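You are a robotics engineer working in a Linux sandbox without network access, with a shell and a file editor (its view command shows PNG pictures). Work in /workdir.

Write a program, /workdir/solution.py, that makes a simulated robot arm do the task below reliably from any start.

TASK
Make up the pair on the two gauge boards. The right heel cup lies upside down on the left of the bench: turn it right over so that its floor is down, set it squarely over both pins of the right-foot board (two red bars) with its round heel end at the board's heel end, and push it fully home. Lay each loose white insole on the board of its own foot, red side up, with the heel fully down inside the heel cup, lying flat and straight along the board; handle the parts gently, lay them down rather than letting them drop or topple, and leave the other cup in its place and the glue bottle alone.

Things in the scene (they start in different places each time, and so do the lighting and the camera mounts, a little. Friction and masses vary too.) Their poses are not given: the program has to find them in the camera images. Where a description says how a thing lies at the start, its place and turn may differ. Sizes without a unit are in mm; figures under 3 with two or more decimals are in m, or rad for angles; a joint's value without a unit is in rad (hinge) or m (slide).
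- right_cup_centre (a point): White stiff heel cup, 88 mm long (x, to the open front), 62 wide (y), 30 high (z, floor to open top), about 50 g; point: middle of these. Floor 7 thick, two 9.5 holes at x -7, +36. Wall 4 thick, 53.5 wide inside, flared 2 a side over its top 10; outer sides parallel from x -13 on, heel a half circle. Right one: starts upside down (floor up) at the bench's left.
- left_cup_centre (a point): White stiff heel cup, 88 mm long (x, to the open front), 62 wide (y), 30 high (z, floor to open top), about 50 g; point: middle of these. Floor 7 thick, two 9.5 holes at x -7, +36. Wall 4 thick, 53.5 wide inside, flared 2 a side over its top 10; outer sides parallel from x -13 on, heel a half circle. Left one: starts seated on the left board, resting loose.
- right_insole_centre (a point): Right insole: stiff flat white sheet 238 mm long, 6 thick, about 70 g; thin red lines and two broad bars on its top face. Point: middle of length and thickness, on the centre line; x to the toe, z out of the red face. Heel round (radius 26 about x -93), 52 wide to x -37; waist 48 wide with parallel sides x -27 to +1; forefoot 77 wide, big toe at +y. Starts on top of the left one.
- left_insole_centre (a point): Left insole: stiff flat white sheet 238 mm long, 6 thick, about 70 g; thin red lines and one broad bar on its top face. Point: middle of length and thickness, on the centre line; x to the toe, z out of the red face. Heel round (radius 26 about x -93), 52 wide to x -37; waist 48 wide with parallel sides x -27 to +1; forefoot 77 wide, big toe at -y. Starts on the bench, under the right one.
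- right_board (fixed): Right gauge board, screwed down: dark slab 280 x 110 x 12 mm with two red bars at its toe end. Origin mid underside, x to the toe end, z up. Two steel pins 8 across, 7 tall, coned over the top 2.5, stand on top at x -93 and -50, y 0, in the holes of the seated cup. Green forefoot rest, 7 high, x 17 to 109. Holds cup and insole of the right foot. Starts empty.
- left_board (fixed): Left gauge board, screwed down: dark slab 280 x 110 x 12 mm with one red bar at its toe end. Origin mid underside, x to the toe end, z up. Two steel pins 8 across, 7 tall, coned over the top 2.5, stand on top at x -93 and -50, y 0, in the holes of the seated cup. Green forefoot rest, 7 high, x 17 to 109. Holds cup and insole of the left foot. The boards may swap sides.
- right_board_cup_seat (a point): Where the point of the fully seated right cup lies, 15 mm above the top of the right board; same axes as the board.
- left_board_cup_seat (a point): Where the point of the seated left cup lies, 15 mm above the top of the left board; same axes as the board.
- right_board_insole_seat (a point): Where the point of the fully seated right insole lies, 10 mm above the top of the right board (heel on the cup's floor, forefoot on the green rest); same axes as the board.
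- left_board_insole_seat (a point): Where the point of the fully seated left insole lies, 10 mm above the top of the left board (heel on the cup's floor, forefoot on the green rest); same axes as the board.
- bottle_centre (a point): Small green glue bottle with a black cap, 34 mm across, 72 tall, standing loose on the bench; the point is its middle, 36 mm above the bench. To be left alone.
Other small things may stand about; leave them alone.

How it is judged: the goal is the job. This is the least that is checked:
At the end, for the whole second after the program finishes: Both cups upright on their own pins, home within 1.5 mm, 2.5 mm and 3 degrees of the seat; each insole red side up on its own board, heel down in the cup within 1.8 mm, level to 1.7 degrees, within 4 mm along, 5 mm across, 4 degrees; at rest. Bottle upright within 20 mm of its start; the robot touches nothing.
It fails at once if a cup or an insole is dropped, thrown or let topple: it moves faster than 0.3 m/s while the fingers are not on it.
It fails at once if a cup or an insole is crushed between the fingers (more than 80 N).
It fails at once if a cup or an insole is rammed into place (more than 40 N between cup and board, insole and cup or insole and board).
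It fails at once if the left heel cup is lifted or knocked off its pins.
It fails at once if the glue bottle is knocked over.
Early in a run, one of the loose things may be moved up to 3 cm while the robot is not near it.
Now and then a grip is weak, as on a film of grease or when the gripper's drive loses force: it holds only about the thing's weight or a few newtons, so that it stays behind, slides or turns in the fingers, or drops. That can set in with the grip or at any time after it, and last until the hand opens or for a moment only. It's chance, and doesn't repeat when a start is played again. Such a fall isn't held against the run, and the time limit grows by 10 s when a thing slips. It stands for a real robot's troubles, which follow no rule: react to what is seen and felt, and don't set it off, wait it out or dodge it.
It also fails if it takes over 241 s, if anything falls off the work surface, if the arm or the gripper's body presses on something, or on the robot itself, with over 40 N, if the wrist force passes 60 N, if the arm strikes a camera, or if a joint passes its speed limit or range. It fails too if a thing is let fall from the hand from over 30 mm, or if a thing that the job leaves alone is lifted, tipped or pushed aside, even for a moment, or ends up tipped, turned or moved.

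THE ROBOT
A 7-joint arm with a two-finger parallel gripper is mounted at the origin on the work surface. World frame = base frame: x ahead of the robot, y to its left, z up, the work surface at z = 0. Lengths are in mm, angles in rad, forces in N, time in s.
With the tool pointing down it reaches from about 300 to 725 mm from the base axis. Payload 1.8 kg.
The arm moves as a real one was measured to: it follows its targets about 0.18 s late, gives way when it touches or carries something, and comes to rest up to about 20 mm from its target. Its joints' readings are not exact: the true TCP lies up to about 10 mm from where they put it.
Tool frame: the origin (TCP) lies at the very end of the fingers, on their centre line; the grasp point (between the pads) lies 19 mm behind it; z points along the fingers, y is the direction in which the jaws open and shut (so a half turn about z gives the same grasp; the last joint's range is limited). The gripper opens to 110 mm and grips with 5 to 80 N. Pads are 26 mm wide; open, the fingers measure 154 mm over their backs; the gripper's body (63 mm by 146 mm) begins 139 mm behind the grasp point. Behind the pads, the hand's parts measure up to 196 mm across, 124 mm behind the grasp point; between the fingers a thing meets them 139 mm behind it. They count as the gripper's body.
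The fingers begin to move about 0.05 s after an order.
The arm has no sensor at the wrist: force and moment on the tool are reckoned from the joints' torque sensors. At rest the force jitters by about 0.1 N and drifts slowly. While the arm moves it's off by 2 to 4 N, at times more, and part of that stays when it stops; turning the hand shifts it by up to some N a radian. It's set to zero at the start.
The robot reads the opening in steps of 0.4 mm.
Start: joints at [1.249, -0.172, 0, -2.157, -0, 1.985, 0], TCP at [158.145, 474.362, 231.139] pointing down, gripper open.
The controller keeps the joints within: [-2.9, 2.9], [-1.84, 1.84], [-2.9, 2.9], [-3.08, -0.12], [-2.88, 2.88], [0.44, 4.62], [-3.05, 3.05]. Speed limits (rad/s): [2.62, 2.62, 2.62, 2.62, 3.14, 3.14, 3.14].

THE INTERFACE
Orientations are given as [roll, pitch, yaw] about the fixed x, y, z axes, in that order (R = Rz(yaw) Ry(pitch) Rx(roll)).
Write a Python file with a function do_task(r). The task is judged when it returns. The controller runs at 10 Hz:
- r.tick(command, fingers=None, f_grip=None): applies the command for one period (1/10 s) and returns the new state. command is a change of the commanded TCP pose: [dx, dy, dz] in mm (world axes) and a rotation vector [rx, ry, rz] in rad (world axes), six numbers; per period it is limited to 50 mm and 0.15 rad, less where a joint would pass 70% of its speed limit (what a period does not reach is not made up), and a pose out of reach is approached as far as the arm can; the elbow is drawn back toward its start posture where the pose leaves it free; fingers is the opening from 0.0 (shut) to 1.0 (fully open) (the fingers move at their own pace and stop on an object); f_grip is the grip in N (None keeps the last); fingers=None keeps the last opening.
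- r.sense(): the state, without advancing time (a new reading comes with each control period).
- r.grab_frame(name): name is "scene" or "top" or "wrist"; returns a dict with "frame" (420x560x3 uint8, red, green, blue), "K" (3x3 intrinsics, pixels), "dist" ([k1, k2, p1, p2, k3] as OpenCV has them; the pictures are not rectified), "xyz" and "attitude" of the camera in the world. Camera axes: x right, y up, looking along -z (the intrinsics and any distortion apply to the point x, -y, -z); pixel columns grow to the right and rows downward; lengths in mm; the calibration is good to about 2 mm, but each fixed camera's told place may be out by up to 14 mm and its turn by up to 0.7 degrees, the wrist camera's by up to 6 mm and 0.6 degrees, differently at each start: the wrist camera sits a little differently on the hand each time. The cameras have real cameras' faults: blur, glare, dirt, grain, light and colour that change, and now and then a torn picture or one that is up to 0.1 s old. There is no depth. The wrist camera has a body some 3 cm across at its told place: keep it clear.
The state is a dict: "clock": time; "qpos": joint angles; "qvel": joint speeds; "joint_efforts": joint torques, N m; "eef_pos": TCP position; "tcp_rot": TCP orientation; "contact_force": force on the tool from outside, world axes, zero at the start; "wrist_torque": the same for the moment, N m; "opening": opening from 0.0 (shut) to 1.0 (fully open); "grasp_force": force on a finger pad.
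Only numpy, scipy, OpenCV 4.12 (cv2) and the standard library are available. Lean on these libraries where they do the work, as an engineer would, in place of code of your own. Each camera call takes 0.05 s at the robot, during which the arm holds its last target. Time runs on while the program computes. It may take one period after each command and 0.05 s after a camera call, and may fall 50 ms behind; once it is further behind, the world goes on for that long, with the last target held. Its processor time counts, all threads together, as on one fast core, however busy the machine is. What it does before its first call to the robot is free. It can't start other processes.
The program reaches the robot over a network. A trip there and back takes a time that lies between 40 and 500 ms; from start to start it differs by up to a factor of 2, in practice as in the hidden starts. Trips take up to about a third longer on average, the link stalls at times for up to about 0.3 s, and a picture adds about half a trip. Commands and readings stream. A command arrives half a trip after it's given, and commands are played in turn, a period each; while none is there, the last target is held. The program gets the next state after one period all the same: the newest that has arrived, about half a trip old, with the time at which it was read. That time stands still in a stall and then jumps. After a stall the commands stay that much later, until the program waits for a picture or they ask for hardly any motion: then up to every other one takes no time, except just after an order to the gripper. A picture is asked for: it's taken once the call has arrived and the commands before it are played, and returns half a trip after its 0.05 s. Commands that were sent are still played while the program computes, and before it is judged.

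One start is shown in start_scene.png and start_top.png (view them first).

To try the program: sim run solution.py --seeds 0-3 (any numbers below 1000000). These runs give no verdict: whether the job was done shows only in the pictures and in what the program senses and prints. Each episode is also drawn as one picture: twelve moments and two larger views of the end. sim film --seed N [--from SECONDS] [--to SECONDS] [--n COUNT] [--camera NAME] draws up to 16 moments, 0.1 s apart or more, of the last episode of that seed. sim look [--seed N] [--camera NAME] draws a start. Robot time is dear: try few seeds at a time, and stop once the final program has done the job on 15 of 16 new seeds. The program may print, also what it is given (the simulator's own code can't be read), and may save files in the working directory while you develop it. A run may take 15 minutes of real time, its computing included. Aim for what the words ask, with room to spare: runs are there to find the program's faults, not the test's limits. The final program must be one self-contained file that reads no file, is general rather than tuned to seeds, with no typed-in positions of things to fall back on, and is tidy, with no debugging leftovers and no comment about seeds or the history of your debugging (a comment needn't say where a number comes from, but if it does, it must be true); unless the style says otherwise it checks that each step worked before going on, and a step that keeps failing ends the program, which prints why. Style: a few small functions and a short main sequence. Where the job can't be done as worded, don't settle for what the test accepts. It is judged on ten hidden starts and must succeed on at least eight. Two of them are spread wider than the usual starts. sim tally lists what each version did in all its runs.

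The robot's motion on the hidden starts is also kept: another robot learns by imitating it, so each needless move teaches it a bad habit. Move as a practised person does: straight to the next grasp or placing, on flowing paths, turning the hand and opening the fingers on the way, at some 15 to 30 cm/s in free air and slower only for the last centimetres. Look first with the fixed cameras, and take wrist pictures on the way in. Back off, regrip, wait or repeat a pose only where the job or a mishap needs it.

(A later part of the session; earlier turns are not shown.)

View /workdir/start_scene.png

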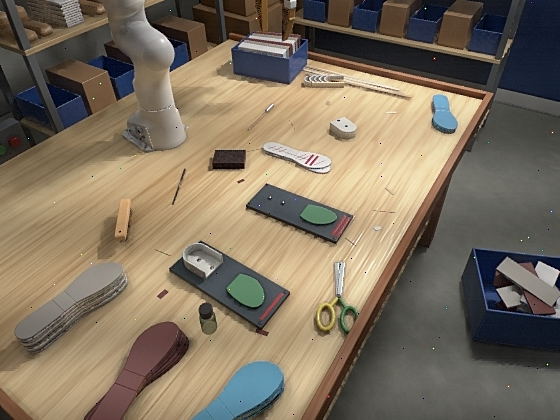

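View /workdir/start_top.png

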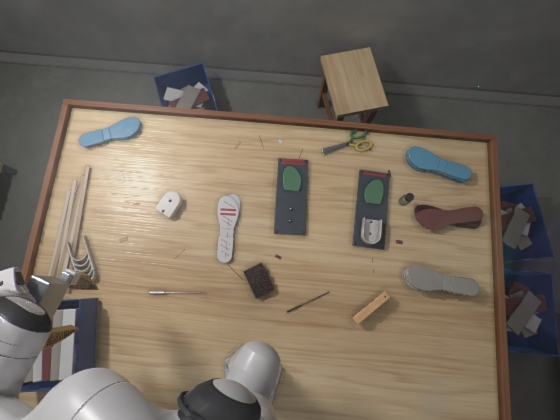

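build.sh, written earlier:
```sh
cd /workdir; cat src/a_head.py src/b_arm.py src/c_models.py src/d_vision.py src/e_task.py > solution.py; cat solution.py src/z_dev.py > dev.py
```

```bash
cd /workdir && cat build.sh && cat src/a_head.py src/b_arm.py src/c_models.py
```

```bash
cd /workdir && cat src/d_vision.py
```

```bash
cd /workdir && cat src/e_task.py src/z_dev.py; cat rf.py tk.py lib.py rv.py; ls d pics
```

```text
cd /workdir; cat src/a_head.py src/b_arm.py src/c_models.py src/d_vision.py src/e_task.py > solution.py; cat solution.py src/z_dev.py > dev.py
"""Turn the right heel cup over, seat it on its gauge board and lay both insoles in their cups.

Poses are 4x4 matrices in mm. The fixed cameras tell roughly where things are; the wrist camera,
whose mount is measured from the fingers it sees, gives the poses that the hand acts on.
"""
from collections import deque, namedtuple

import cv2
import numpy as np
from numpy.linalg import inv, norm
from scipy.ndimage import gaussian_filter1d
from scipy.optimize import least_squares
from scipy.spatial.transform import Rotation

cv2.setNumThreads(1)


class Mishap(Exception):
    """A step did not work; looking again and repeating it may."""


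# ---------------------------------------------------------------- poses

def pose(x=0.0, y=0.0, z=0.0, yaw=0.0, pitch=0.0, roll=0.0):
    """Pose from a place and angles in degrees."""
    return framed([x, y, z], Rotation.from_euler("xyz", [roll, pitch, yaw], degrees=True).as_matrix())


def framed(origin, rotation):
    T = np.eye(4)
    T[:3, :3], T[:3, 3] = rotation, origin
    return T


def placed(T, points):
    return np.asarray(points, float) @ T[:3, :3].T + T[:3, 3]


def shifted(T, twist):
    """T moved by twist[:3] and turned about its origin by twist[3:], both in world axes."""
    return framed(T[:3, 3] + twist[:3], cv2.Rodrigues(np.array(twist[3:], float))[0] @ T[:3, :3])


def between(A, B):
    """The twist that takes A to B."""
    return np.r_[B[:3, 3] - A[:3, 3], cv2.Rodrigues(B[:3, :3] @ A[:3, :3].T)[0][:, 0]]


def raised(T, height):
    return pose(z=height) @ T


def heading(vector):
    return np.degrees(np.arctan2(vector[1], vector[0]))


def hand_at(x, y, z, yaw=0.0, lean=0.0):
    """Hand pointing down with its camera toward `yaw`, fingertips swung `lean` degrees that way."""
    return pose(x, y, z, yaw, -lean, 180)


# ---------------------------------------------------------------- arm

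LINKS = [(0, 333, 0), (0, 0, -90), (0, 316, 90), (82.5, 0, 90), (-82.5, 384, -90), (0, 0, 90), (88, 0, 90)]
LINK_POSES = [pose(roll=twist) @ pose(a, 0, d) for a, d, twist in LINKS]
TOOL_LENGTH, FLANGE_LENGTH, JAW_TRAVEL = 348.3, 120.0, 110.0
Q_MIN = np.array([-2.9, -1.84, -2.9, -3.08, -2.88, 0.44, -3.05])
Q_MAX = np.array([2.9, 1.84, 2.9, -0.12, 2.88, 4.62, 3.05])
Q_STEP = 0.045 * np.array([2.62, 2.62, 2.62, 2.62, 3.14, 3.14, 3.14])
TRIM_GAIN, TRIM_STEP = 0.17, np.repeat([4, 0.014], 3)
REST_FORCE = 2.5
METRES = np.array([1e-3, 1e-3, 1e-3, 1, 1, 1])

# The arm's response, fitted to logged moves (SI units): springs, dampers and dry friction.
ELBOW_PULL = np.array([0, 0.04, 0.07, 0.1, 0.04, 0, 0])
JOINT_SPRING = np.diag([40, 30, 50, 25, 33, 25, 10])
HAND_SPRING = np.diag([380, 380, 380, 18, 18, 18])
JOINT_DAMPER = np.diag([7.2, 6.4, 6.6, 6.0, 3.4, 2.3, 1.0])
HAND_DAMPER = np.diag([33, 33, 33, 2.5, 2.5, 2.5])
FRICTION = np.array([0.45, 1.4, 0.45, 0.85, 0.65, 0.83, 0.5])
SAG = np.array([0.1, -0.04, -0.25, -0.4, 0.09, -0.17, 0.09])
HAND_MASS, HAND_WEIGHT = 4.2, 2.6


def kinematics(q, length=TOOL_LENGTH):
    """Pose and Jacobian (SI units) of the point `length` along the last joint's axis."""
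    T, joints = np.eye(4), []
    for link, c, s in zip(LINK_POSES, np.cos(q), np.sin(q)):
        T = T @ link @ np.array([[c, -s, 0, 0], [s, c, 0, 0], [0, 0, 1, 0], [0, 0, 0, 1]])
        joints.append(T)
    axes, origins = np.array(joints)[:, :3, 2], np.array(joints)[:, :3, 3]
    tip = origins[-1] + length * axes[-1]
    return framed(tip, T[:3, :3]), np.vstack([np.cross(axes, tip - origins).T / 1000, axes.T])


def joints_toward(q, goal, q_home):
    """One period of the controller's inverse kinematics, without its limits."""
    pull = ELBOW_PULL * (q_home - q)
    for _ in range(2):
        T, J = kinematics(q)
        q = q + pull + J.T @ np.linalg.solve(J @ J.T + 1e-5 * np.eye(6), between(T, goal) * METRES - J @ pull)
        pull = np.zeros(7)
    return q


def leg_between(A, B):
    """Like `between`, but turning the way that keeps the last joint within its range."""
    leg = between(A, B)
    bearings = [heading(T[:3, 3]) for T in (A, B)]
    wrists = [(heading(T[:3, 1]) + 270 - bearing) % 360 for T, bearing in zip((A, B), bearings)]
    turn = wrists[1] - wrists[0] + bearings[1] - bearings[0]
    if abs(turn) > 120 and turn * leg[5] < 0:
        leg[3:] *= 1 - 2 * np.pi / norm(leg[3:])
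    return leg


class Arm:
    """Makes the measured hand pose follow `goal`, allowing for the arm's lag and friction."""

    def __init__(self, robot):
        self.robot, self.state = robot, robot.sense()
        self.q = self.q_home = np.array(self.state["qpos"])
        self.goal = self.sent = self.hand
        self.trail = deque([self.goal], maxlen=8)
        self.trim, self.trim_under_way = np.zeros(6), np.zeros(6)
        self.rate, self.sliding = np.zeros(7), np.zeros(7)
        self.jaws, self.squeeze = JAW_TRAVEL, 20.0
        self.gripped_gap = self.gripped_at = None

    @property
    def hand(self):
        return framed(self.state["eef_pos"], Rotation.from_euler("xyz", self.state["tcp_rot"]).as_matrix())

    @property
    def gap(self):
        return self.state["opening"] * JAW_TRAVEL

    @property
    def force(self):
        return np.array(self.state["contact_force"])

    @property
    def velocity(self):
        return 1000 * kinematics(self.state["qpos"])[1][:3] @ self.state["qvel"]

    def can_reach(self, *poses):
        """Whether the hand can pass through these poses with room left in every joint."""
        q, here = self.q, self.goal
        for there in poses:
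            leg = leg_between(here, there)
            for share in np.linspace(0.07, 1.2, 17).clip(max=1):
                q = joints_toward(q, shifted(here, leg * share), self.q_home)
                if np.any(q < Q_MIN + 0.07) or np.any(q > Q_MAX - [0.1, 0.1, 0.1, 0.7, 0.1, 0.1, 0.1]):
                    return False
            here = there
        return True

    def retrim(self):
        """Integrate the hand's distance from the recent path, less the correction still under way."""
        hand = self.hand
        errors = np.array([between(hand, goal) for goal in [*self.trail, self.goal]])
        errors = np.linspace(errors[:-1], errors[1:], 5).reshape(-1, 6)
        error = errors[np.argmin(norm(errors * [1, 1, 1, 200, 200, 200], axis=1))]
        change = TRIM_GAIN * (np.clip(error, -TRIM_STEP, TRIM_STEP) - 1.15 * self.trim_under_way)
        self.trim_under_way = 0.64 * self.trim_under_way + change
        self.trim += change

    def lead(self, goal, correct, push):
        """How far the target must lead `goal` for the arm's springs to supply the torques needed."""
        J, Jf = kinematics(self.q)[1], kinematics(self.q, FLANGE_LENGTH)[1]
        J_inverse, pull = np.linalg.pinv(J), ELBOW_PULL * (self.q_home - self.q)
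        rate = 10 * (pull + J_inverse @ (between(self.goal, goal) * METRES - J @ pull))
        way = 0.6 * rate + correct * (J_inverse @ (between(self.hand, goal) * METRES) - 0.1 * self.state["qvel"])
        urge = np.tanh(way / 0.0012)
        self.sliding += 0.93 * (urge - (0.3 + 0.7 * abs(urge)) * self.sliding)
        torque = (SAG + 0.95 * FRICTION * self.sliding + 0.22 * (JOINT_DAMPER + Jf.T @ HAND_DAMPER @ Jf) @ rate
                  + HAND_MASS * 10 * Jf[:3].T @ Jf[:3] @ (rate - self.rate) + (HAND_WEIGHT - push) * J[2])
        self.rate = rate
        return J @ np.linalg.solve(JOINT_SPRING + Jf.T @ HAND_SPRING @ Jf, torque) / METRES

    def step(self, goal, correct=True, push=0.0):
        """One period toward `goal`, bearing down with `push` N; with correct=False the hand is left to yield."""
        self.q = joints_toward(self.state["qpos"], goal, self.state["qpos"])
        if correct:
            self.retrim()
        self.trim *= 1 - 0.035 * min(1, 2 * norm(self.rate))
        command = between(self.sent, shifted(goal, self.lead(goal, correct, push) + self.trim))
        command /= max(1, norm(command[:3]) / 48, norm(command[3:]) / 0.145)
        self.state = self.robot.tick(command, self.jaws / JAW_TRAVEL, self.squeeze)
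        self.sent, self.goal = shifted(self.sent, command), goal
        self.trail.append(goal)
        if self.gripped_gap and self.gap < self.gripped_gap - 5:
            raise Mishap("it slipped in the fingers")

    def move(self, *waypoints, speed=240.0):
        """Flow through the waypoints: each leg starts while the one before is dying away."""
        start, force = self.goal, self.force
        legs = [leg_between(a, b) for a, b in zip((start,) + waypoints, waypoints)]
        spans = np.array([0.5 + max(norm(leg[:3]) / speed, norm(leg[3:]) / 0.85) for leg in legs])
        begins = np.r_[0, np.cumsum(spans[:-1] - 0.6 * np.minimum(spans[:-1], spans[1:]))]

        def at(time):
            T = start
            for leg, u in zip(legs, np.clip((time - begins) / spans, 0, 1)):
                T = shifted(T, leg * u ** 3 * (10 - 15 * u + 6 * u * u))
            return T

        time = 0.0
        while time < begins[-1] + spans[-1]:
            stride = np.linalg.pinv(kinematics(self.q)[1]) @ (between(self.goal, at(time + 0.1)) * METRES)
            time += 0.1 / np.clip(np.max(abs(stride) / Q_STEP), 1, 4)
            self.step(at(time))
            if norm(self.force - force) > 22:
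                self.relax()
                raise Mishap("the hand ran into something")

    def settle(self, within, periods=20):
        """Hold the goal until the hand rests within so many mm of it."""
        for _ in range(periods):
            error = between(self.hand, self.goal)
            if norm(error[:3]) < within and norm(error[3:]) < 0.004 + within / 200 and norm(self.velocity) < 4 + within:
                return
            self.step(self.goal)
        if norm(self.velocity) < 10 and (norm(error[:3]) > 10 or norm(error[3:]) > 0.04):
            # The controller has dropped part of a command: make it up.
            self.sent = shifted(self.sent, -error)

    def touch(self, depth, speed=15.0):
        """Lower the hand by at most `depth` until it feels a support."""
        readings = deque([self.force[2]], maxlen=12)
        for _ in range(round(10 * depth / speed)):
            self.step(raised(self.goal, -speed / 10))
            if self.force[2] - np.median(readings) > 2.8 and self.velocity[2] > -speed / 2:
                return
            readings.append(self.force[2])
        raise Mishap("the hand met no support")

    def press(self, force):
        """Bear straight down with `force` until the hand stops sinking."""
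        for period in range(25):
            self.goal = raised(self.goal, self.hand[2, 3] - self.goal[2, 3])
            self.step(self.goal, correct=False, push=min(force, 6 + 3 * period))
            if period > 4 + force / 6 and self.velocity[2] > -1.5:
                return

    def relax(self):
        """Take the place where the hand is for its goal, and only rest it on what it touches."""
        self.goal, self.rate = self.hand, np.zeros(7)
        self.trail.append(self.goal)
        for _ in range(2):
            self.step(self.goal, correct=False, push=REST_FORCE)

    def grip(self, width, force):
        self.squeeze, self.gripped_at = force, self.goal
        gaps = deque(maxlen=2)
        for _ in range(25):
            self.jaws = self.jaws - 7 if self.jaws > width else 0.0
            self.step(self.goal, correct=False)
            gaps.append(self.gap)
            if self.gap < width - 8 or (self.state["grasp_force"] > 0.7 * force and np.ptp(gaps) < 0.5):
                break
        if not -7 < self.gap - width < 2:
            raise Mishap(f"the fingers closed to {self.gap:.0f} mm on a part {width:.0f} wide")
        self.gripped_gap = self.gap

    def release(self, gap):
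        self.jaws, self.gripped_gap, self.gripped_at = gap, None, None
        clear = min(self.gap + 8, gap - 1)
        for _ in range(15):
            if self.gap > clear:
                break
            self.step(self.goal, correct=False, push=REST_FORCE)


# ---------------------------------------------------------------- models of the things

# An edge point lies where two faces meet. `tint` weighs R, G, B so that its `face` side scores
# higher than what lies beyond; `thin` marks the middle of a drawn line instead of a step.
Edges = namedtuple("Edges", "point face side tint thin")
WHITE, DARK, RED, GREEN, ORANGE, ANY = range(6)
TINTS = np.array([[-0.4, 0, 1], [-1, 0, 0.5], [0.6, -1, 0], [-0.3, 1, -0.5], [0.4, 0, -1], [0.4, 0.4, 0.4]], "f4")

CUP_RADIUS, CUP_END, CUP_HOLES, WAIST, WAIST_X = 31.0, 44.0, (-7, 36), 48.0, -13.0
CUP_SEAT, INSOLE_SEAT = pose(-86, 0, 27), pose(-6, 0, 22)

# Outlines (anticlockwise, right foot) and markings, as measured in wrist pictures.
SOLE = [(-93, -26), (-37, -26), (-27, -24), (1, -24), (16, -29), (33, -35), (52, -38.5), (68, -38.5), (82, -34),
        (96, -26.5), (109, -15), (117, -1), (119, 12), (116, 24), (107, 33), (91, 38), (71, 39), (50, 36.5),
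        (29, 32), (13, 26.5), (1, 24), (-27, 24), (-37, 26), (-93, 26)]
SOLE_LINES = [[(-93, -15), (-76, 15.5)], [(-75.5, -17), (-56.5, 17)], [(-56, -15.5), (-38, 15)],
              [(10, -18), (29.5, 16)], [(23.5, -20.5), (46, 18.5)], [(77, -21), (98.5, 18)], [(-98, -4), (46, -5.2)]]
SOLE_BARS = {"right": [(48, 55.5), (64, 71.5)], "left": [(56, 63.5)]}
REST = [(16.5, -24.5), (29, -30), (47, -33), (61, -33), (73, -29), (87, -21.5), (99.5, -10.5), (107.5, 2.5),
        (109.3, 12.5), (106, 22.5), (96.5, 30.5), (81.5, 35), (64.5, 36), (44, 33.5), (24, 29), (16.5, 24.5)]
BOARD_BARS = {"right": [(118.5, 126.5), (131, 139)], "left": [(125, 133)]}
PAD, BODY_EDGE = 12.7, (29.5, -166.2)
FINGER_BACK = [(33.3, -74), (30.5, -60), (26, -45), (20, -30), (15, -20), (9.5, -10), (4, -2)]


def trace(corners, plane, tint, closed=False, thin=False, spacing=3.0):
    """Edge points along a path in the xy plane of `plane`, the face to the left of the path."""
    corners = np.array(list(corners) + list(corners[:closed]), float)
    legs = np.diff(corners, axis=0)
    reach = np.r_[0, np.cumsum(norm(legs, axis=1))]
    count = max(2, round(reach[-1] / spacing))
    at = (np.arange(count) + 0.5) * reach[-1] / count
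    leg = np.searchsorted(reach, at) - 1
    along = legs[leg] / norm(legs[leg], axis=1, keepdims=True)
    xy = corners[leg] + along * (at - reach[leg])[:, None]
    return Edges(placed(plane, np.c_[xy, 0 * at]), np.tile(plane[:3, 2], (count, 1)),
                 np.c_[along[:, 1], -along[:, 0]] @ plane[:3, :2].T, np.full(count, tint), np.full(count, thin))


def joined(*parts):
    return Edges(*map(np.concatenate, zip(*parts)))


def transformed(edges, T):
    return edges._replace(point=placed(T, edges.point), face=edges.face @ T[:3, :3].T, side=edges.side @ T[:3, :3].T)


def chosen(edges, keep):
    return Edges(*(field[keep] for field in edges))


def arc(x, radius, start, stop):
    angles = np.radians(np.linspace(start, stop, 40))
    return list(np.c_[x + radius * np.cos(angles), radius * np.sin(angles)])


def box(x0, x1, half_width):
    return [(x0, -half_width), (x1, -half_width), (x1, half_width), (x0, half_width)]


def for_foot(edges, foot):
    return transformed(edges, np.diag([1, 1 if foot == "right" else -1, 1, 1.0]))


def insole_edges(foot):
    top = pose(z=3)
    return for_foot(joined(trace(arc(-93, 26, 90, 270) + SOLE[1:], top, WHITE, spacing=4),
                           *(trace(line, top, RED, thin=True) for line in SOLE_LINES),
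                           *(trace(box(*bar, 27.5), top, RED, True) for bar in SOLE_BARS[foot])), foot)


def board_edges(foot):
    return for_foot(joined(trace(box(-140, 140, 55), pose(z=12), DARK, True, spacing=4),
                           trace(REST, pose(z=19), GREEN, True),
                           *(trace(box(*bar, 41), pose(z=12), RED, True, spacing=5) for bar in BOARD_BARS[foot])), foot)


def cup_edges():
    wall = [(CUP_END, CUP_RADIUS)] + arc(-13, CUP_RADIUS, 90, 270) + [(CUP_END, -CUP_RADIUS)]
    underside, floor = pose(z=-15, roll=180), pose(z=-8)
    front = pose(CUP_END, yaw=90, roll=90)
    return joined(trace(wall, underside, WHITE, True, spacing=2.5), trace(wall, pose(z=15), WHITE, spacing=2.5),
                  *(trace(arc(x, 4.75, 360, 0), face, WHITE, spacing=1.8)
                    for x in CUP_HOLES for face in (underside, floor)),
                  trace([(CUP_RADIUS, -15), (CUP_RADIUS, 15)], front, WHITE),
                  trace([(-CUP_RADIUS, 15), (-CUP_RADIUS, -15)], front, WHITE),
                  trace([(26.75, -8), (-26.75, -8)], front, WHITE))


def in_cup(points):
    """Which points (cup axes) lie within the cup's material."""
    x, y, z = np.moveaxis(points, -1, 0)
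    out = np.hypot(np.minimum(x + 13, 0), y)
    return (abs(z) < 14.7) & (x < CUP_END - 0.3) & (out < CUP_RADIUS - 0.3) & ((z < -8.3) | (out > 27 + 0.2 * np.maximum(z - 5, 0)))


def hand_edges(gap):
    """What the wrist camera sees of the hand, in tool axes: both fingers' outlines and the body's edge."""
    inner = framed([0, gap / 2, 0], [[1, 0, 0], [0, 0, -1], [0, 1, 0]])
    flank = framed([PAD, gap / 2, 0], [[0, 0, 1], [1, 0, 0], [0, 1, 0]])
    finger = joined(trace([(PAD, 0), (-PAD, 0)], inner, ORANGE, spacing=1.0),
                    trace([(-PAD, -2), (-PAD, -100)], inner, ORANGE, spacing=2.5),
                    trace(FINGER_BACK, flank, ORANGE))
    body = trace([(BODY_EDGE[0], -22), (BODY_EDGE[0], 22)], pose(z=BODY_EDGE[1], roll=180), DARK, spacing=1.5)
    return joined(finger, transformed(finger, np.diag([1, -1, 1, 1.0])), body)


Model = namedtuple("Model", "name edges solid")
CUP = Model("heel cup", cup_edges(), in_cup)
INSOLES = {foot: Model(foot + " insole", insole_edges(foot), None) for foot in SOLE_BARS}
BOARDS = {foot: Model(foot + " board", board_edges(foot), None) for foot in BOARD_BARS}
```

```text
# ---------------------------------------------------------------- vision

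SURE, FOUND = 0.6, 0.35  # shares of a model's edges that a fit has to match


class View:
    """One picture with its lens distortion removed."""

    def __init__(self, shot, mount=np.eye(4)):
        self.K = np.array(shot["K"], float)
        picture = cv2.undistort(shot["frame"], self.K, np.array(shot["dist"], float))
        self.image = cv2.GaussianBlur(picture.astype("f4"), (0, 0), 0.6)
        self.told = framed(shot["xyz"], Rotation.from_euler("xyz", shot["attitude"]).as_matrix() * [1, -1, -1])
        self.camera = self.told @ mount
        self.projection = self.K @ inv(self.camera)[:3]
        self.clear = np.zeros(picture.shape[:2], "u1")
        self.clear[4:-4, 4:-4] = 1
        self.faint = 0.012 * np.median(picture) + 0.5
        self.slopes = {}

    def pixels(self, points):
        p = points @ self.projection[:, :3].T + self.projection[:, 3]
        return p[..., :2] / np.maximum(p[..., 2:], 1)

    def hide(self, points, margin=3):
        """Ignore the part of the picture behind the convex hull of these points."""
        hull = cv2.convexHull(np.round(self.pixels(points)).astype("i4"))
        cv2.fillConvexPoly(self.clear, hull, 0)
        cv2.polylines(self.clear, [hull], True, 0, 2 * margin)
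        self.slopes = {}

    def slope(self, tint, blur):
        """Gradient of a tint, its length squashed below 1 so that faint edges count too."""
        if (tint, blur) not in self.slopes:
            level = cv2.GaussianBlur(cv2.transform(self.image, TINTS[tint, None]), (0, 0), blur)
            gx, gy = (cv2.Sobel(level, -1, *order, scale=0.125) for order in ((1, 0), (0, 1)))
            scale = self.clear / (cv2.magnitude(gx, gy) + 2 * self.faint / blur)
            self.slopes[tint, blur] = cv2.merge([gx * scale, gy * scale]).astype("f4")
        return self.slopes[tint, blur]


def sample(image, pixels, method=cv2.INTER_LINEAR):
    return cv2.remap(image, pixels.astype("f4"), None, method)


def facing(view, model, T):
    """The model's edges that the camera can see with the model at T, and their outward normals in the picture."""
    edges = model.edges
    rays = inv(T)[:3] @ view.camera[:, 3] - edges.point
    rays /= norm(rays, axis=1, keepdims=True)
    face_seen, side_seen = (np.sum(n * rays, axis=1) > 0.03 for n in (edges.face, edges.side))
    keep = face_seen
    if model.solid:
        face_up, side_up = edges.face @ T[2, :3], edges.side @ T[2, :3]
        swap = side_seen & (~face_seen | (side_up > face_up))
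        edges = edges._replace(face=np.where(swap[:, None], edges.side, edges.face),
                               side=np.where(swap[:, None], edges.face, edges.side),
                               tint=np.where(np.where(swap, side_up, face_up) > 0.5, edges.tint, ANY))
        behind = model.solid(edges.point[:, None] + rays[:, None] * np.geomspace(1, 80, 30)[:, None]).any(axis=1)
        keep = (face_seen | side_seen) & ~behind
    edges = chosen(edges, keep)
    uv, ahead, out = view.pixels(placed(T, [edges.point, edges.point + np.cross(edges.face, edges.side),
                                            edges.point + edges.side]))
    normals = (ahead - uv)[:, ::-1] * [1, -1]
    normals *= np.where(np.sum(normals * (out - uv), axis=1) < 0, -1, 1)[:, None]
    return edges, normals / (norm(normals, axis=1, keepdims=True) + 1e-9)


def grid(reach, step, heights=(0,)):
    ticks = step * np.arange(-round(reach / step), round(reach / step) + 1)
    return np.stack(np.meshgrid(ticks, ticks, heights), axis=-1).reshape(-1, 3)


def search(view, model, poses, offsets, blur=2.0, points=70):
    """Each pose moved by the offset at which the picture's gradients agree best, best first."""
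    found = []
    shifts = (view.projection[:, :3] @ offsets.T).astype("f4")
    for T in poses:
        edges, normals = facing(view, model, T)
        steps = np.flatnonzero(~edges.thin)
        steps = steps[np.linspace(0, len(steps) - 1, min(points, len(steps))).astype(int)]
        scores = np.zeros(len(offsets))
        for tint in set(edges.tint[steps]):
            these = steps[edges.tint[steps] == tint]
            u, v, w = placed(view.projection @ T, edges.point[these]).T.astype("f4")[:, :, None] + shifts[:, None]
            slopes = cv2.remap(view.slope(tint, blur), u / w, v / w, cv2.INTER_LINEAR)
            agree = -(slopes @ normals[these, :, None].astype("f4"))[..., 0]
            scores += (0.7 * abs(agree) if tint == ANY else agree).sum(axis=0) / len(steps)
        found.append((scores.max(), shifted(T, np.r_[offsets[scores.argmax()], 0, 0, 0])))
    return sorted(found, key=lambda item: -item[0])


def find_edges(view, edges, uv, normals, reach):
    """Offset along each normal to the best edge nearby, how plain it is, and which side is brighter."""
    at = np.arange(-reach - 2, reach + 2.01, 0.5)
    line = uv[:, None] + normals[:, None] * at[:, None]
    along = (normals[:, ::-1] * [1, -1])[:, None]
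    colours = sum(sample(view.image, line + k * along) for k in (-1, 0, 1)) / 3
    fall = -2 * gaussian_filter1d(colours, 1.2, axis=1, order=1)
    crest = -4 * gaussian_filter1d(colours - colours.mean(axis=1, keepdims=True), 1.6, axis=1, order=2)
    response = np.einsum("nkc,nc->nk", np.where(edges.thin[:, None, None], crest, fall), TINTS[edges.tint])
    response[edges.tint == ANY] = 0.5 * norm(fall[edges.tint == ANY], axis=2)
    peaks = (response >= np.roll(response, 1, 1)) & (response > np.roll(response, -1, 1)) & (abs(at) <= reach)
    merit = np.where(peaks, response, 0).clip(0)
    rows, best = np.arange(len(uv)), np.argmax(merit * np.exp(-(at / reach) ** 2), axis=1).clip(1, len(at) - 2)
    before, top, after = (response[rows, best + k] for k in (-1, 0, 1))
    offset = at[best] + (0.25 * (after - before) / np.maximum(2 * top - before - after, 1e-6)).clip(-0.3, 0.3)
    plain = merit[rows, best] ** 2 / (merit[rows, best] ** 2 + (1.5 * view.faint) ** 2)
    return offset, plain, np.sign(fall[rows, best].sum(axis=1)) * ~edges.thin


def fit(view, model, T, expected, spread, axes=np.eye(3), reaches=(5, 3, 2)):
    """Refine T on the picture's edges; returns it with the share of the edges in sight that it matches.

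    `spread` (3 mm, 3 degrees, in `axes`) says how far the truth may lie from `expected`.
    """
    spread = np.r_[spread[:3], np.radians(spread[3:]), 0.3]
    to_world = np.kron(np.eye(2), axes)
    x = np.r_[to_world.T @ between(expected, T), 0] / spread
    for reach in reaches:
        edges, normals = facing(view, model, T)
        uv = view.pixels(placed(T, edges.point))
        seen = sample(view.clear, uv[None], cv2.INTER_NEAREST)[0] > 0 if len(uv) else []
        if np.sum(seen) < 30:
            return T, 0.0
        edges, normals, uv = chosen(edges, seen), normals[seen], uv[seen]
        offset, plain, brighter = find_edges(view, edges, uv, normals, reach)
        weight, scale = np.sqrt(plain) * np.where(edges.tint == ANY, 0.7, 1.3), reach / 4

        def misses(x):
            # The last unknown is the width by which bright areas bleed into dark ones.
            now = view.pixels(placed(shifted(expected, to_world @ (x * spread)[:6]), edges.point))
            return np.sum((now - uv) * normals, axis=1) + x[6] * spread[6] * brighter - offset

        def residuals(x):
            miss = misses(x)
            return np.r_[weight * miss / np.sqrt(1 + (miss / scale) ** 2), x]

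        x = least_squares(residuals, x, method="lm", xtol=1e-3, ftol=1e-3, max_nfev=80).x
        T = shifted(expected, to_world @ (x * spread)[:6])
    return T, float(np.sum(plain * (abs(misses(x)) < 1)) / max(len(plain), 0.3 * len(model.edges.point)))


def spot(view, model, rests, places, loose=False):
    """Find a model at any of the places, lying in one of the poses `rests` turned any way."""
    pixel = norm(view.camera[:3, 3] - places.mean(axis=0)) / view.K[0, 0]
    blur, turn = max(1.0, 4 / pixel), 15 if model is CUP else 6
    spread = [20, 20, 10, 8, 8, 15] if loose else [20, 20, 3, 0.7, 0.7, 15]
    fits = []
    for rest in rests:
        for _, T in search(view, model, [pose(yaw=yaw) @ rest for yaw in range(0, 360, turn)], places, blur, 40)[:6]:
            near = [shifted(T, np.r_[0, 0, 0, 0, 0, np.radians(turn * share)]) for share in (-0.4, 0, 0.4)]
            T = search(view, model, near, grid(6, 2), blur)[0][1]
            fits.append(fit(view, model, T, T, spread, reaches=(1.5 + 5 / pixel, 1.5 + 2 / pixel, 2)))
    return max(fits, key=lambda item: item[1])


def pinpoint(view, model, guess, reach, turn):
    """Find a resting model in a wrist picture, within `reach` mm and `turn` degrees of a guess."""
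    step = 6 if model is CUP else 2.5
    poses = [shifted(guess, np.r_[0, 0, 0, 0, 0, np.radians(yaw)])
             for yaw in step * np.arange(-round(turn / step), round(turn / step) + 1)]
    best = search(view, model, poses, grid(reach, 3, (-6, 0, 6)), 2.0)[0][1]
    # Distance shows only in the model's size, so start from several places along the line of sight.
    ray = (view.camera - best)[:3, 3] / norm((view.camera - best)[:3, 3])
    starts = [search(view, model, [shifted(best, np.r_[ray * nearer, 0, 0, 0])], grid(3, 1, (-2, -1, 0, 1, 2)), 1.0)[0][1]
              for nearer in (-12, -6, 0, 6, 12)]
    fits = [fit(view, model, T, T, [8, 8, 6, 0.7, 0.7, min(turn, 6)], reaches=(4, 2.5, 2)) for T in starts]
    return max(fits, key=lambda item: item[1])


def in_hand(view, model, held):
    """Where the held model is in the hand; it is most free to slide on the pads and to turn about the jaws' axis."""
    hand, axes = view.hand, view.hand[:3, :3]
    best = fit(view, model, hand @ held, hand @ held, [3, 1, 2, 2, 2, 2], axes, (6, 3, 2))
    if best[1] < SURE:
        slides = grid(18, 2)[:, [0, 2, 1]] @ axes.T
        turned = [hand @ pose(pitch=angle) @ held for angle in range(-48, 49, 4)]
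        fits = [fit(view, model, T, T, [5, 1, 5, 2, 4, 2], axes) for _, T in search(view, model, turned, slides)[:3]]
        best = max(fits + [(best[0], best[1] + 0.05)], key=lambda item: item[1])
    return inv(hand) @ best[0], best[1]


class Eyes:
    """The cameras, with the wrist camera's true mount worked out from the hand it sees."""

    def __init__(self, arm):
        self.arm, self.touched = arm, False
        for _ in range(3):
            view = View(arm.robot.grab_frame("wrist"))
            self.hand_in_camera = inv(view.told) @ arm.hand
            model = Model("hand", transformed(hand_edges(arm.gap), self.hand_in_camera), None)
            T = search(view, model, [view.told], grid(8, 1, range(-6, 7, 2)) @ arm.hand[:3, :3].T, 1.5, 120)[0][1]
            T, match = fit(view, model, T, view.told, [3, 3, 3, 0.3, 0.3, 0.3])
            self.mount = inv(T) @ view.told
            if match > SURE:
                break

    def correct_depth(self, error):
        """Allow for a touch that showed things to lie `error` mm higher than they were seen."""
        self.mount = self.hand_in_camera @ pose(z=-error) @ inv(self.hand_in_camera) @ self.mount
        self.touched = True

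    def look(self, camera="wrist"):
        shot = self.arm.robot.grab_frame(camera)
        self.arm.state = self.arm.robot.sense()
        if camera != "wrist":
            return View(shot)
        view = View(shot, self.mount)
        view.hand = view.told @ self.hand_in_camera
        for side in (-1, 1):
            outline = [(0, 0), (0, -140), (45, -140), (45, -118)] + FINGER_BACK
            view.hide(placed(view.hand, [(x, side * (self.arm.gap / 2 + y), z) for y, z in outline for x in (-PAD, PAD)]))
        view.hide(placed(view.hand, [(x, y, BODY_EDGE[1]) for x in (0, BODY_EDGE[0]) for y in (-90, 90)]))
        return view
```

```text
# ---------------------------------------------------------------- the job

UPRIGHT, ON_END, OVER = pose(z=15), pose(z=CUP_END, pitch=90), pose(z=15, pitch=180)
INSOLE_GRIP = hand_at(WAIST_X, 0, -1.5)
BENCH = np.array([place for place in grid(800, 7) if place[0] > 280 and 360 < norm(place) < 780])
CARRY_HEIGHT, TRIES = 85.0, 4

# In board axes: the seat, and the offsets from it for the picture and for the start of the slow descent.
Seating = namedtuple("Seating", "seat hover lead_in force")
CUP_SEATING = Seating(CUP_SEAT, pose(12, 0, 35), pose(z=14), 12)
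INSOLE_SEATING = Seating(INSOLE_SEAT, pose(15, 0, 52), pose(1, 0, 29), 5)


def cup_grip(lean):
    """The hand on the cup's parallel sides, in cup axes, its fingertips clear of what the cup rests on."""
    x, z = (20, -1) if lean > 100 else (14, 0) if lean > 35 else (6, -1.5)
    return hand_at(x, 0, z, 0, lean)


def lying(cup):
    return max((UPRIGHT, ON_END, OVER), key=lambda rest: rest[2, :3] @ cup[2, :3])


def backed(hand, distance):
    return hand @ pose(z=-distance)


def at_height(hand, z):
    return raised(hand, max(0, z - hand[2, 3]))


def survey(eyes):
    """Rough poses of both boards, the upper insole and the loose cup, from the fixed cameras."""
    for _ in range(TRIES):
        views, poses = [eyes.look("top"), eyes.look("scene")], []
        for model, rest in ((BOARDS["left"], pose()), (BOARDS["right"], pose()),
                            (INSOLES["right"], pose(z=9)), (CUP, OVER)):
            T, match = spot(views[0], model, [rest], BENCH)
            if match < SURE:
                T, match = max((T, match + 0.1), spot(views[1], model, [rest], BENCH), key=lambda item: item[1])
            if match < SURE:
                break
            for view in views:
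                view.hide(placed(T, model.edges.point), 1)
            poses.append(T)
        else:
            return dict(left=poses[0], right=poses[1]), poses[2], poses[3]
    raise Mishap(f"the fixed cameras do not show the {model.name}")


def sight(eyes, model, guess, reach, turn):
    """The model's pose from a wrist picture that shows it near the guess."""
    for _ in range(2):
        T, match = pinpoint(eyes.look(), model, guess, reach, turn)
        if match > FOUND:
            return T
    raise Mishap(f"the {model.name} is not where it was expected")


def take(arm, part, grip, width, force):
    """Close the fingers; returns the part's pose in the hand, given that the jaws centre it."""
    miss = (inv(arm.hand) @ part @ grip)[:3, 3]
    arm.grip(width, force)
    return pose(miss[0], 0, miss[2]) @ inv(grip)


def check_grip(view, model, held, goal, floor):
    """The part's pose in the hand as the picture shows it, if it can still be laid at `goal` like that."""
    held, match = in_hand(view, model, held)
    hand = goal @ inv(held)
    fingertips = placed(hand, [(-PAD, 0, 0), (PAD, 0, 0)])[:, 2].min()
    if match < FOUND or fingertips < floor or hand[2, 2] > -0.45:
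        raise Mishap(f"the {model.name} has shifted in the fingers")
    return held


def free_spot(cup, boards, insole):
    """The place nearest the cup, facing across the arm, where there is room and reach to turn it over."""
    taken = np.vstack([placed(insole, INSOLES["right"].edges.point)] +
                      [placed(boards[foot], BOARDS[foot].edges.point) for foot in boards])[::4, :2]
    places = grid(450, 15)[:, :2] + cup[:2, 3]
    radii = norm(places, axis=1)
    camera = places + 215 * places[:, ::-1] * [1, -1] / radii[:, None]
    room = norm(places[:, None] - taken, axis=2).min(axis=1)
    good = ((abs(radii - 535) < 55) & (room > 75) & (places[:, 1] > insole[1, 3])
            & (norm(camera - (boards["left"] @ CUP_SEAT)[:2, 3], axis=1) > 110))
    place = places[np.argmin(norm(places - cup[:2, 3], axis=1) + 1000 * ~good)]
    return pose(*place, yaw=heading(place) - 90)


def plan_cup(arm, cup, seat, stand):
    """A grip on the cup and the pose to bring it to: its seat if the arm can, else a step nearer to that."""
    if lying(cup) is OVER:
        options = [(lean, stand @ ON_END) for lean in (135, 150, 120)]
    elif lying(cup) is UPRIGHT:
        options = [(0, seat), (0, stand @ UPRIGHT)]
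    elif norm(between(cup, stand @ ON_END) * [1, 1, 0, 0, 0, 100]) < 45:
        options = [(lean, seat) for lean in (30, 25, 20)] + [(45, stand @ UPRIGHT)]
    else:
        options = [(90, stand @ ON_END)]
    for lean, goal in options:
        for side in (0,) if goal is seat else (0, 180):
            grip = cup_grip(lean) @ pose(yaw=side)
            if arm.can_reach(cup @ grip, raised(goal @ grip, 40), goal @ grip):
                return grip, goal
    raise Mishap("the arm cannot reach the cup as it lies")


def pick_cup(arm, eyes, cup, grip, just_placed):
    """Look at the cup on the way in, from a steeper angle than the grip's, and take it."""
    lean = np.degrees(np.arcsin((cup @ grip)[2, 0]))
    steeper = at_height(backed(cup @ grip, 45), cup[2, 3] + 60) @ pose(pitch=np.clip(-lean, -18, 18))
    arm.jaws = 100
    arm.move(*[at_height(backed(arm.goal, 40), 105)] * just_placed, steeper)
    arm.settle(6, 6)
    cup = sight(eyes, CUP, cup, *((24, 1) if just_placed else (54, 18)))
    arm.move(backed(cup @ grip, 35), cup @ grip, speed=140)
    arm.jaws = 80
    arm.settle(2.0)
    return take(arm, cup, grip, 2 * CUP_RADIUS, 35)


def set_down(arm, eyes, held, goal):
    """Turn the held cup on the way and stand it on the bench; returns where it stands."""
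    hand = goal @ inv(held)
    arm.move(raised(arm.goal, 55), raised(hand, 55), raised(hand, 22))
    arm.settle(8, 3)
    held = check_grip(eyes.look(), CUP, held, goal, 1)
    arm.move(raised(goal @ inv(held), 10))
    arm.touch(35)
    arm.relax()
    cup = arm.hand @ held
    arm.release(100)
    return shifted(goal, between(goal, cup) * [1, 1, 1, 0, 0, 1])


def pick_insole(arm, eyes, model, insole):
    """Look at the insole on the way in and take it by the waist, with the fingertips just above its underside."""
    arm.jaws = 80
    arm.move(at_height(arm.goal, CARRY_HEIGHT), raised(insole @ pose(12) @ INSOLE_GRIP, 62))
    arm.settle(6, 6)
    insole = sight(eyes, model, insole, 48, 20)
    if eyes.touched:
        arm.move(raised(insole @ INSOLE_GRIP, 18), insole @ INSOLE_GRIP, speed=140)
    else:
        # Pictures give the height too roughly to part two thin sheets: feel for the bench beside them.
        arm.move(raised(insole @ INSOLE_GRIP, 18), raised(insole @ INSOLE_GRIP, 3), speed=140)
        arm.touch(28)
        above_bench = arm.hand[2, 3] - (insole[2, 3] - 9)
        error = above_bench - 6 * (above_bench > 3.5)
        note("touch", above_bench, arm.force)
        eyes.correct_depth(error)
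        insole = raised(insole, error)
        arm.relax()
        arm.move(insole @ INSOLE_GRIP)
    arm.jaws = 66
    arm.settle(0.9)
    return take(arm, insole, INSOLE_GRIP, WAIST, 35), insole


def line_up(arm, eyes, model, held, boards, foot, seating):
    """Measure the held part and its board in one picture; returns the part's pose in the hand."""
    arm.settle(4, 8)
    for _ in range(2):
        view = eyes.look()
        held = check_grip(view, model, held, boards[foot] @ seating.seat, boards[foot][2, 3] + 12)
        view.hide(placed(view.hand @ held, model.edges.point))
        board, match = pinpoint(view, BOARDS[foot], boards[foot], 36, 7.5)
        if match > FOUND:
            boards[foot] = board
            return held
    raise Mishap(f"the {foot} board is not in sight")


def is_seated(model, part, board):
    off = between(CUP_SEAT if model is CUP else INSOLE_SEAT, inv(board) @ part)
    note("off seat", off)
    return bool(np.all(abs(off) < ([2.5, 2.5, 4] if model is CUP else [3.5, 3.5, 4]) + [0.045] * 3))


def seat_part(arm, eyes, model, held, boards, foot):
    """Carry the held part over its board, lower it into its seat, press it home and let go."""
    seating = CUP_SEATING if model is CUP else INSOLE_SEATING

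    def hand_for(offset):
        return boards[foot] @ offset @ seating.seat @ inv(held)

    arm.move(at_height(raised(arm.goal, 55), CARRY_HEIGHT), at_height(hand_for(seating.hover), CARRY_HEIGHT),
             hand_for(seating.hover))
    for _ in range(TRIES):
        held = line_up(arm, eyes, model, held, boards, foot, seating)
        arm.move(hand_for(seating.lead_in), speed=100)
        arm.settle(1.2, 12)
        arm.touch(seating.lead_in[2, 3] + 25, 15 if model is CUP else 22)
        note("touched", between(hand_for(pose()), arm.hand), arm.force)
        arm.press(seating.force)
        arm.relax()
        note("pressed", between(hand_for(pose()), arm.hand), arm.force)
        if is_seated(model, arm.hand @ held, boards[foot]):
            break
        print(f"The {model.name} stopped short of its seat; lifting it to line it up again.")
        arm.move(raised(arm.goal, 25), hand_for(seating.hover), speed=100)
    else:
        raise Mishap(f"the {model.name} does not go into its seat")
    arm.release(arm.gap + 20)
    for _ in range(2):
        part, match = check_fit(eyes.look(), model, arm.hand @ held, arm.hand @ held, [3, 3, 3, 2, 2, 2])
        if match > FOUND and is_seated(model, part, boards[foot]):
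            return
    raise Mishap(f"the {model.name} does not lie in its seat")

check_fit=fit

def put_back(arm):
    """Lay whatever is still in the fingers where it was taken, in a grip soft enough to let it turn flat."""
    arm.gripped_gap = None
    for _ in range(3):
        arm.step(arm.goal)
    if arm.gripped_at is not None and arm.gap > 5 and norm(between(arm.hand, arm.gripped_at)[:3]) > 6:
        arm.move(at_height(arm.goal, CARRY_HEIGHT), at_height(raised(arm.gripped_at, 50), CARRY_HEIGHT), speed=150)
        arm.squeeze = 12
        arm.move(raised(arm.gripped_at, 20), speed=60)
        arm.touch(45)
        arm.press(5)
        arm.relax()
    if arm.gap > 5:
        arm.release(min(arm.gap + 20, JAW_TRAVEL))
    arm.gripped_at = None


def find_again(arm, eyes, model, boards):
    """Rise over the place of a mishap and find the part, however it has come to lie."""
    x, y = arm.hand[:2, 3] * np.clip(norm(arm.hand[:2, 3]), 420, 640) / norm(arm.hand[:2, 3])
    arm.move(at_height(arm.goal, 120))
    arm.jaws = JAW_TRAVEL
    arm.move(hand_at(x, y, 170, heading([x, y])))
    arm.settle(6, 6)
    rests = [UPRIGHT, ON_END, OVER] if model is CUP else [pose(z=3)]
    for camera in ("wrist", "scene", "top", "wrist"):
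        view = eyes.look(camera)
        if model is CUP:
            view.hide(placed(boards["left"] @ CUP_SEAT, CUP.edges.point))
        places = grid(250, 5) + [x, y, 0] if camera == "wrist" else BENCH
        T, match = spot(view, model, [raised(rest, z) for rest in rests for z in (2, 16)], places, loose=True)
        if match > 0.5:
            return T
    raise Mishap(f"the {model.name} is nowhere to be seen in a pose that the hand can take")


def persist(step, arm, eyes, model, part, boards):
    """Run step(part's pose); after a mishap, find the part again and start over."""
    for tries_left in range(TRIES, -1, -1):
        try:
            return step(part)
        except Mishap as mishap:
            print(f"Mishap with the {model.name}: {mishap}.")
            put_back(arm)
            if not tries_left:
                raise
            part = find_again(arm, eyes, model, boards)


def fit_cup(arm, eyes, cup, boards, insole):
    """Bring the loose cup onto its pins, standing it on its open end on the way if it lies upside down."""
    stand, rough = free_spot(cup, boards, insole), boards["right"]
    for regrips in range(TRIES):
        seat = boards["right"] @ CUP_SEAT
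        grip, goal = plan_cup(arm, cup, seat, stand)
        held = pick_cup(arm, eyes, cup, grip, regrips > 0)
        if goal is seat:
            seat_part(arm, eyes, CUP, held, boards, "right")
            boards["left"] = boards["right"] @ inv(rough) @ boards["left"]
            return
        cup = set_down(arm, eyes, held, goal)
    raise Mishap("the arm cannot bring the cup to its seat")


def fit_insole(arm, eyes, insole, boards, foot):
    """Lay an insole on its board; returns where it was taken from."""
    held, insole = pick_insole(arm, eyes, INSOLES[foot], insole)
    seat_part(arm, eyes, INSOLES[foot], held, boards, foot)
    return insole


def do_task(r):
    arm = Arm(r)
    try:
        eyes = Eyes(arm)
        boards, stack, cup = survey(eyes)
        persist(lambda T: fit_cup(arm, eyes, T, boards, stack), arm, eyes, CUP, cup, boards)
        for foot, insole in (("right", stack), ("left", raised(stack, -6))):
            persist(lambda T: fit_insole(arm, eyes, T, boards, foot), arm, eyes, INSOLES[foot], insole, boards)
        print("Both cups and insoles are in place.")
    except Mishap as mishap:
        print(f"Giving up: {mishap}.")
    arm.move(at_height(arm.goal, CARRY_HEIGHT))
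    arm.settle(8, 5)

# ---- development recorder
import pickle,time as _t,traceback
np.set_printoptions(precision=2,suppress=True,linewidth=200)
REC=dict(ticks=[],shots=[],fits=[]);_A=[]
def _show(T): return np.r_[T[:3,3],Rotation.from_matrix(T[:3,:3]).as_euler('xyz',degrees=True)]
def note(tag,*a):
    a=[np.r_[x[:3],np.degrees(x[3:])] if getattr(x,'shape',0)==(6,) else _show(x) if getattr(x,'shape',0)==(4,4) else round(x,2) if isinstance(x,float) else x for x in a]
    print('%5.1f #%d'%(_A[0].state['clock'] if _A else 0,len(REC['ticks'])),tag,*a)
class _R:
    def __init__(s,r): s.r=r
    def sense(s): return s.r.sense()
    def tick(s,c,f,g):
        st=s.r.tick(c,f,g);REC['ticks'].append((c,_A[0].goal,st,f));return st
    def grab_frame(s,n):
        f=s.r.grab_frame(n);REC['shots'].append((n,f,s.r.sense(),len(REC['ticks'])));return f
def _wrap(name):
    f=globals()[name]
    def g(view,model,*a,**k):
        T,m=f(view,model,*a,**k);W=view.hand@T if name=='in_hand' else T
        REC['fits'].append((name,model.name,len(REC['shots'])-1,view.camera,view.clear.copy(),W,m,a if name!='spot' else None))
        if name!='spot' or len(REC['ticks']) or m<.65: note(name+' '+model.name,T if name!='in_hand' else between(a[0],T),m)
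        return T,m
    globals()[name]=g
for _n in ('spot','pinpoint','in_hand','check_fit'):
    if _n in globals():_wrap(_n)
_ai=Arm.__init__
def _init(s,r): _A.append(s);_ai(s,r)
Arm.__init__=_init
_se=Arm.settle
def _settle(s,w,*a):
    n=len(REC['ticks']);_se(s,w,*a)
    if w<3:note('settle %.1f n=%d'%(w,len(REC['ticks'])-n),between(s.goal,s.hand))
Arm.settle=_settle
_gr=Arm.grip
def _grip(s,*a):
    try:_gr(s,*a)
    finally:note('grip',s.gap,s.state['grasp_force'],between(s.goal,s.hand),s.force)
Arm.grip=_grip
_do=do_task
def do_task(r):
    try:_do(_R(r))
    except Exception: print(traceback.format_exc()[-900:])
    for n in ('top','scene'): REC['shots'].append((n,r.grab_frame(n),r.sense(),-1))
    tag='%04d'%(abs(hash(tuple(REC['shots'][-2][1]['xyz'])))%10000);print('rec',tag)
    pickle.dump(REC,open('d/r%s.pkl'%tag,'wb'))
# re-run recorded fits with the present code
from rv import *
import lib
def view(R,x):
    v=View(R['shots'][x[2]][1]);v=View(R['shots'][x[2]][1],inv(v.told)@x[3]);v.clear=x[4].copy();f0=R['shots'][0];v.hand=v.told@inv(View(f0[1]).told)@tool(f0[2]);return v
def d6(A,B): x=between(A,B);return np.r_[x[:3],np.degrees(x[3:])]
if __name__=='__main__':
  for tag in sys.argv[2:]:
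    R=pickle.load(open('d/r%s.pkl'%tag,'rb'))
    for x in R['fits']:
        if x[0]=='pinpoint' and sys.argv[1] in x[1]:
            t=time.time();T,q=pinpoint(view(R,x),M[x[1]],*x[7]);print(tag,x[1],x[2],'vs guess',d6(x[7][0],T),'vs old',d6(x[5],T),'%.2f -> %.2f  %.2fs'%(x[6],q,time.time()-t))
from lib import *
import sys
R=pickle.load(open('d/r%s.pkl'%sys.argv[1],'rb'))
for i in range(int(sys.argv[2]),min(len(R['ticks']),int(sys.argv[3]))):
    c,G,s,f=R['ticks'][i];e=between(G,tool(s))
    print(i,'%.2f'%s['clock'],G[:3,3].round(1),'err',e[:3].round(1),np.degrees(e[3:]).round(1),'cmd',c[:3].round(1),'F',s['contact_force'].round(1),'%.1f %.0f'%(s['opening']*110,s['grasp_force']))
import pickle,glob,time
exec(''.join(open('src/'+f).read() for f in ['a_head.py','b_arm.py','c_models.py','d_vision.py']))
np.set_printoptions(precision=2,suppress=True,linewidth=200)
def tool(s): return framed(s['eef_pos'],Rotation.from_euler('xyz',s['tcp_rot']).as_matrix())
def show(T): return np.r_[T[:3,3],Rotation.from_matrix(T[:3,:3]).as_euler('xyz',degrees=True)]
def draw(view,items,z=2):
    im=cv2.resize(view.image.clip(0,255).astype('u1'),None,fx=z,fy=z,interpolation=cv2.INTER_CUBIC)
    im[cv2.resize(view.clear,None,fx=z,fy=z)==0]//=2
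    for m,T in items:
        e,n=facing(view,m,T)
        for p,t in zip(view.pixels(placed(T,e.point)),e.tint):
            cv2.circle(im,tuple(np.round(((p+.5)*z-.5)*8).astype(int).tolist()),8,(255,0,255) if t==ANY else (0,60,255),-1,cv2.LINE_AA,3)
    return im
def mosaic(ims,n,fn):
    ims=ims+[ims[0]*0]*(-len(ims)%n)
    cv2.imwrite(fn,np.vstack([np.hstack(ims[i:i+n]) for i in range(0,len(ims),n)])[...,::-1])
from lib import *
import sys
M={m.name:m for m in [CUP,*INSOLES.values(),*BOARDS.values()]}
def panels(tag,z=1):
    R=pickle.load(open('d/r%s.pkl'%tag,'rb'));ims=[]
    for i,(n,f,s,k) in enumerate(R['shots']):
        fs=[x for x in R['fits'] if x[2]==i]
        if n!='wrist' and k>=0 or i==0: continue
        v=View(f)
        if fs: v=View(f,inv(v.told)@fs[0][3])
        im=draw(v,[(M[x[1]],x[5]) for x in fs],2)
        cv2.putText(im,'%s %d t%.1f '%(tag,i,s['clock'])+' '.join('%.2f'%x[6] for x in fs),(10,820),0,1,(255,255,0),2)
        ims.append(im[:,200:920] if n=='wrist' else cv2.resize(im[100:520,400:760] if n=='top' else im[180:730,360:832],(720,840)))
    return ims
if __name__=='__main__':
    mosaic([cv2.resize(i,None,fx=.7,fy=.7,interpolation=cv2.INTER_AREA) for t in sys.argv[1:] for i in panels(t)],4,'d/a.png')
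d:
a.png
all.png
b.png
ex1.pkl
ex2.pkl
o.txt
p1799218834190523537.pkl
p1799218834294239191.pkl
p1799218834438546754.pkl
p1799218834648570614.pkl
p1799218941268395035.pkl
p1799218941320809502.pkl
p1799218941345022040.pkl
p1799218941703768506.pkl
p1799218946267159860.pkl
p1799218946441453655.pkl
p1799218946521157992.pkl
p1799218946783314589.pkl
p1799218951416644563.pkl
p1799218951554252102.pkl
p1799218951713735636.pkl
p1799218952181899511.pkl
par.npy
par2.npy
par3.pkl
r0473.pkl
r3290.pkl
r5109.pkl
r6509.pkl
r8553.pkl
r8643.pkl

pics:
film_17_0.png
film_18_0.png
film_19_1.png
film_21_1.png
film_21_2.png
film_29_3.png
film_29_4.png
film_29_5.png
film_29_6.png
look_1.png
part_0_6.png
```

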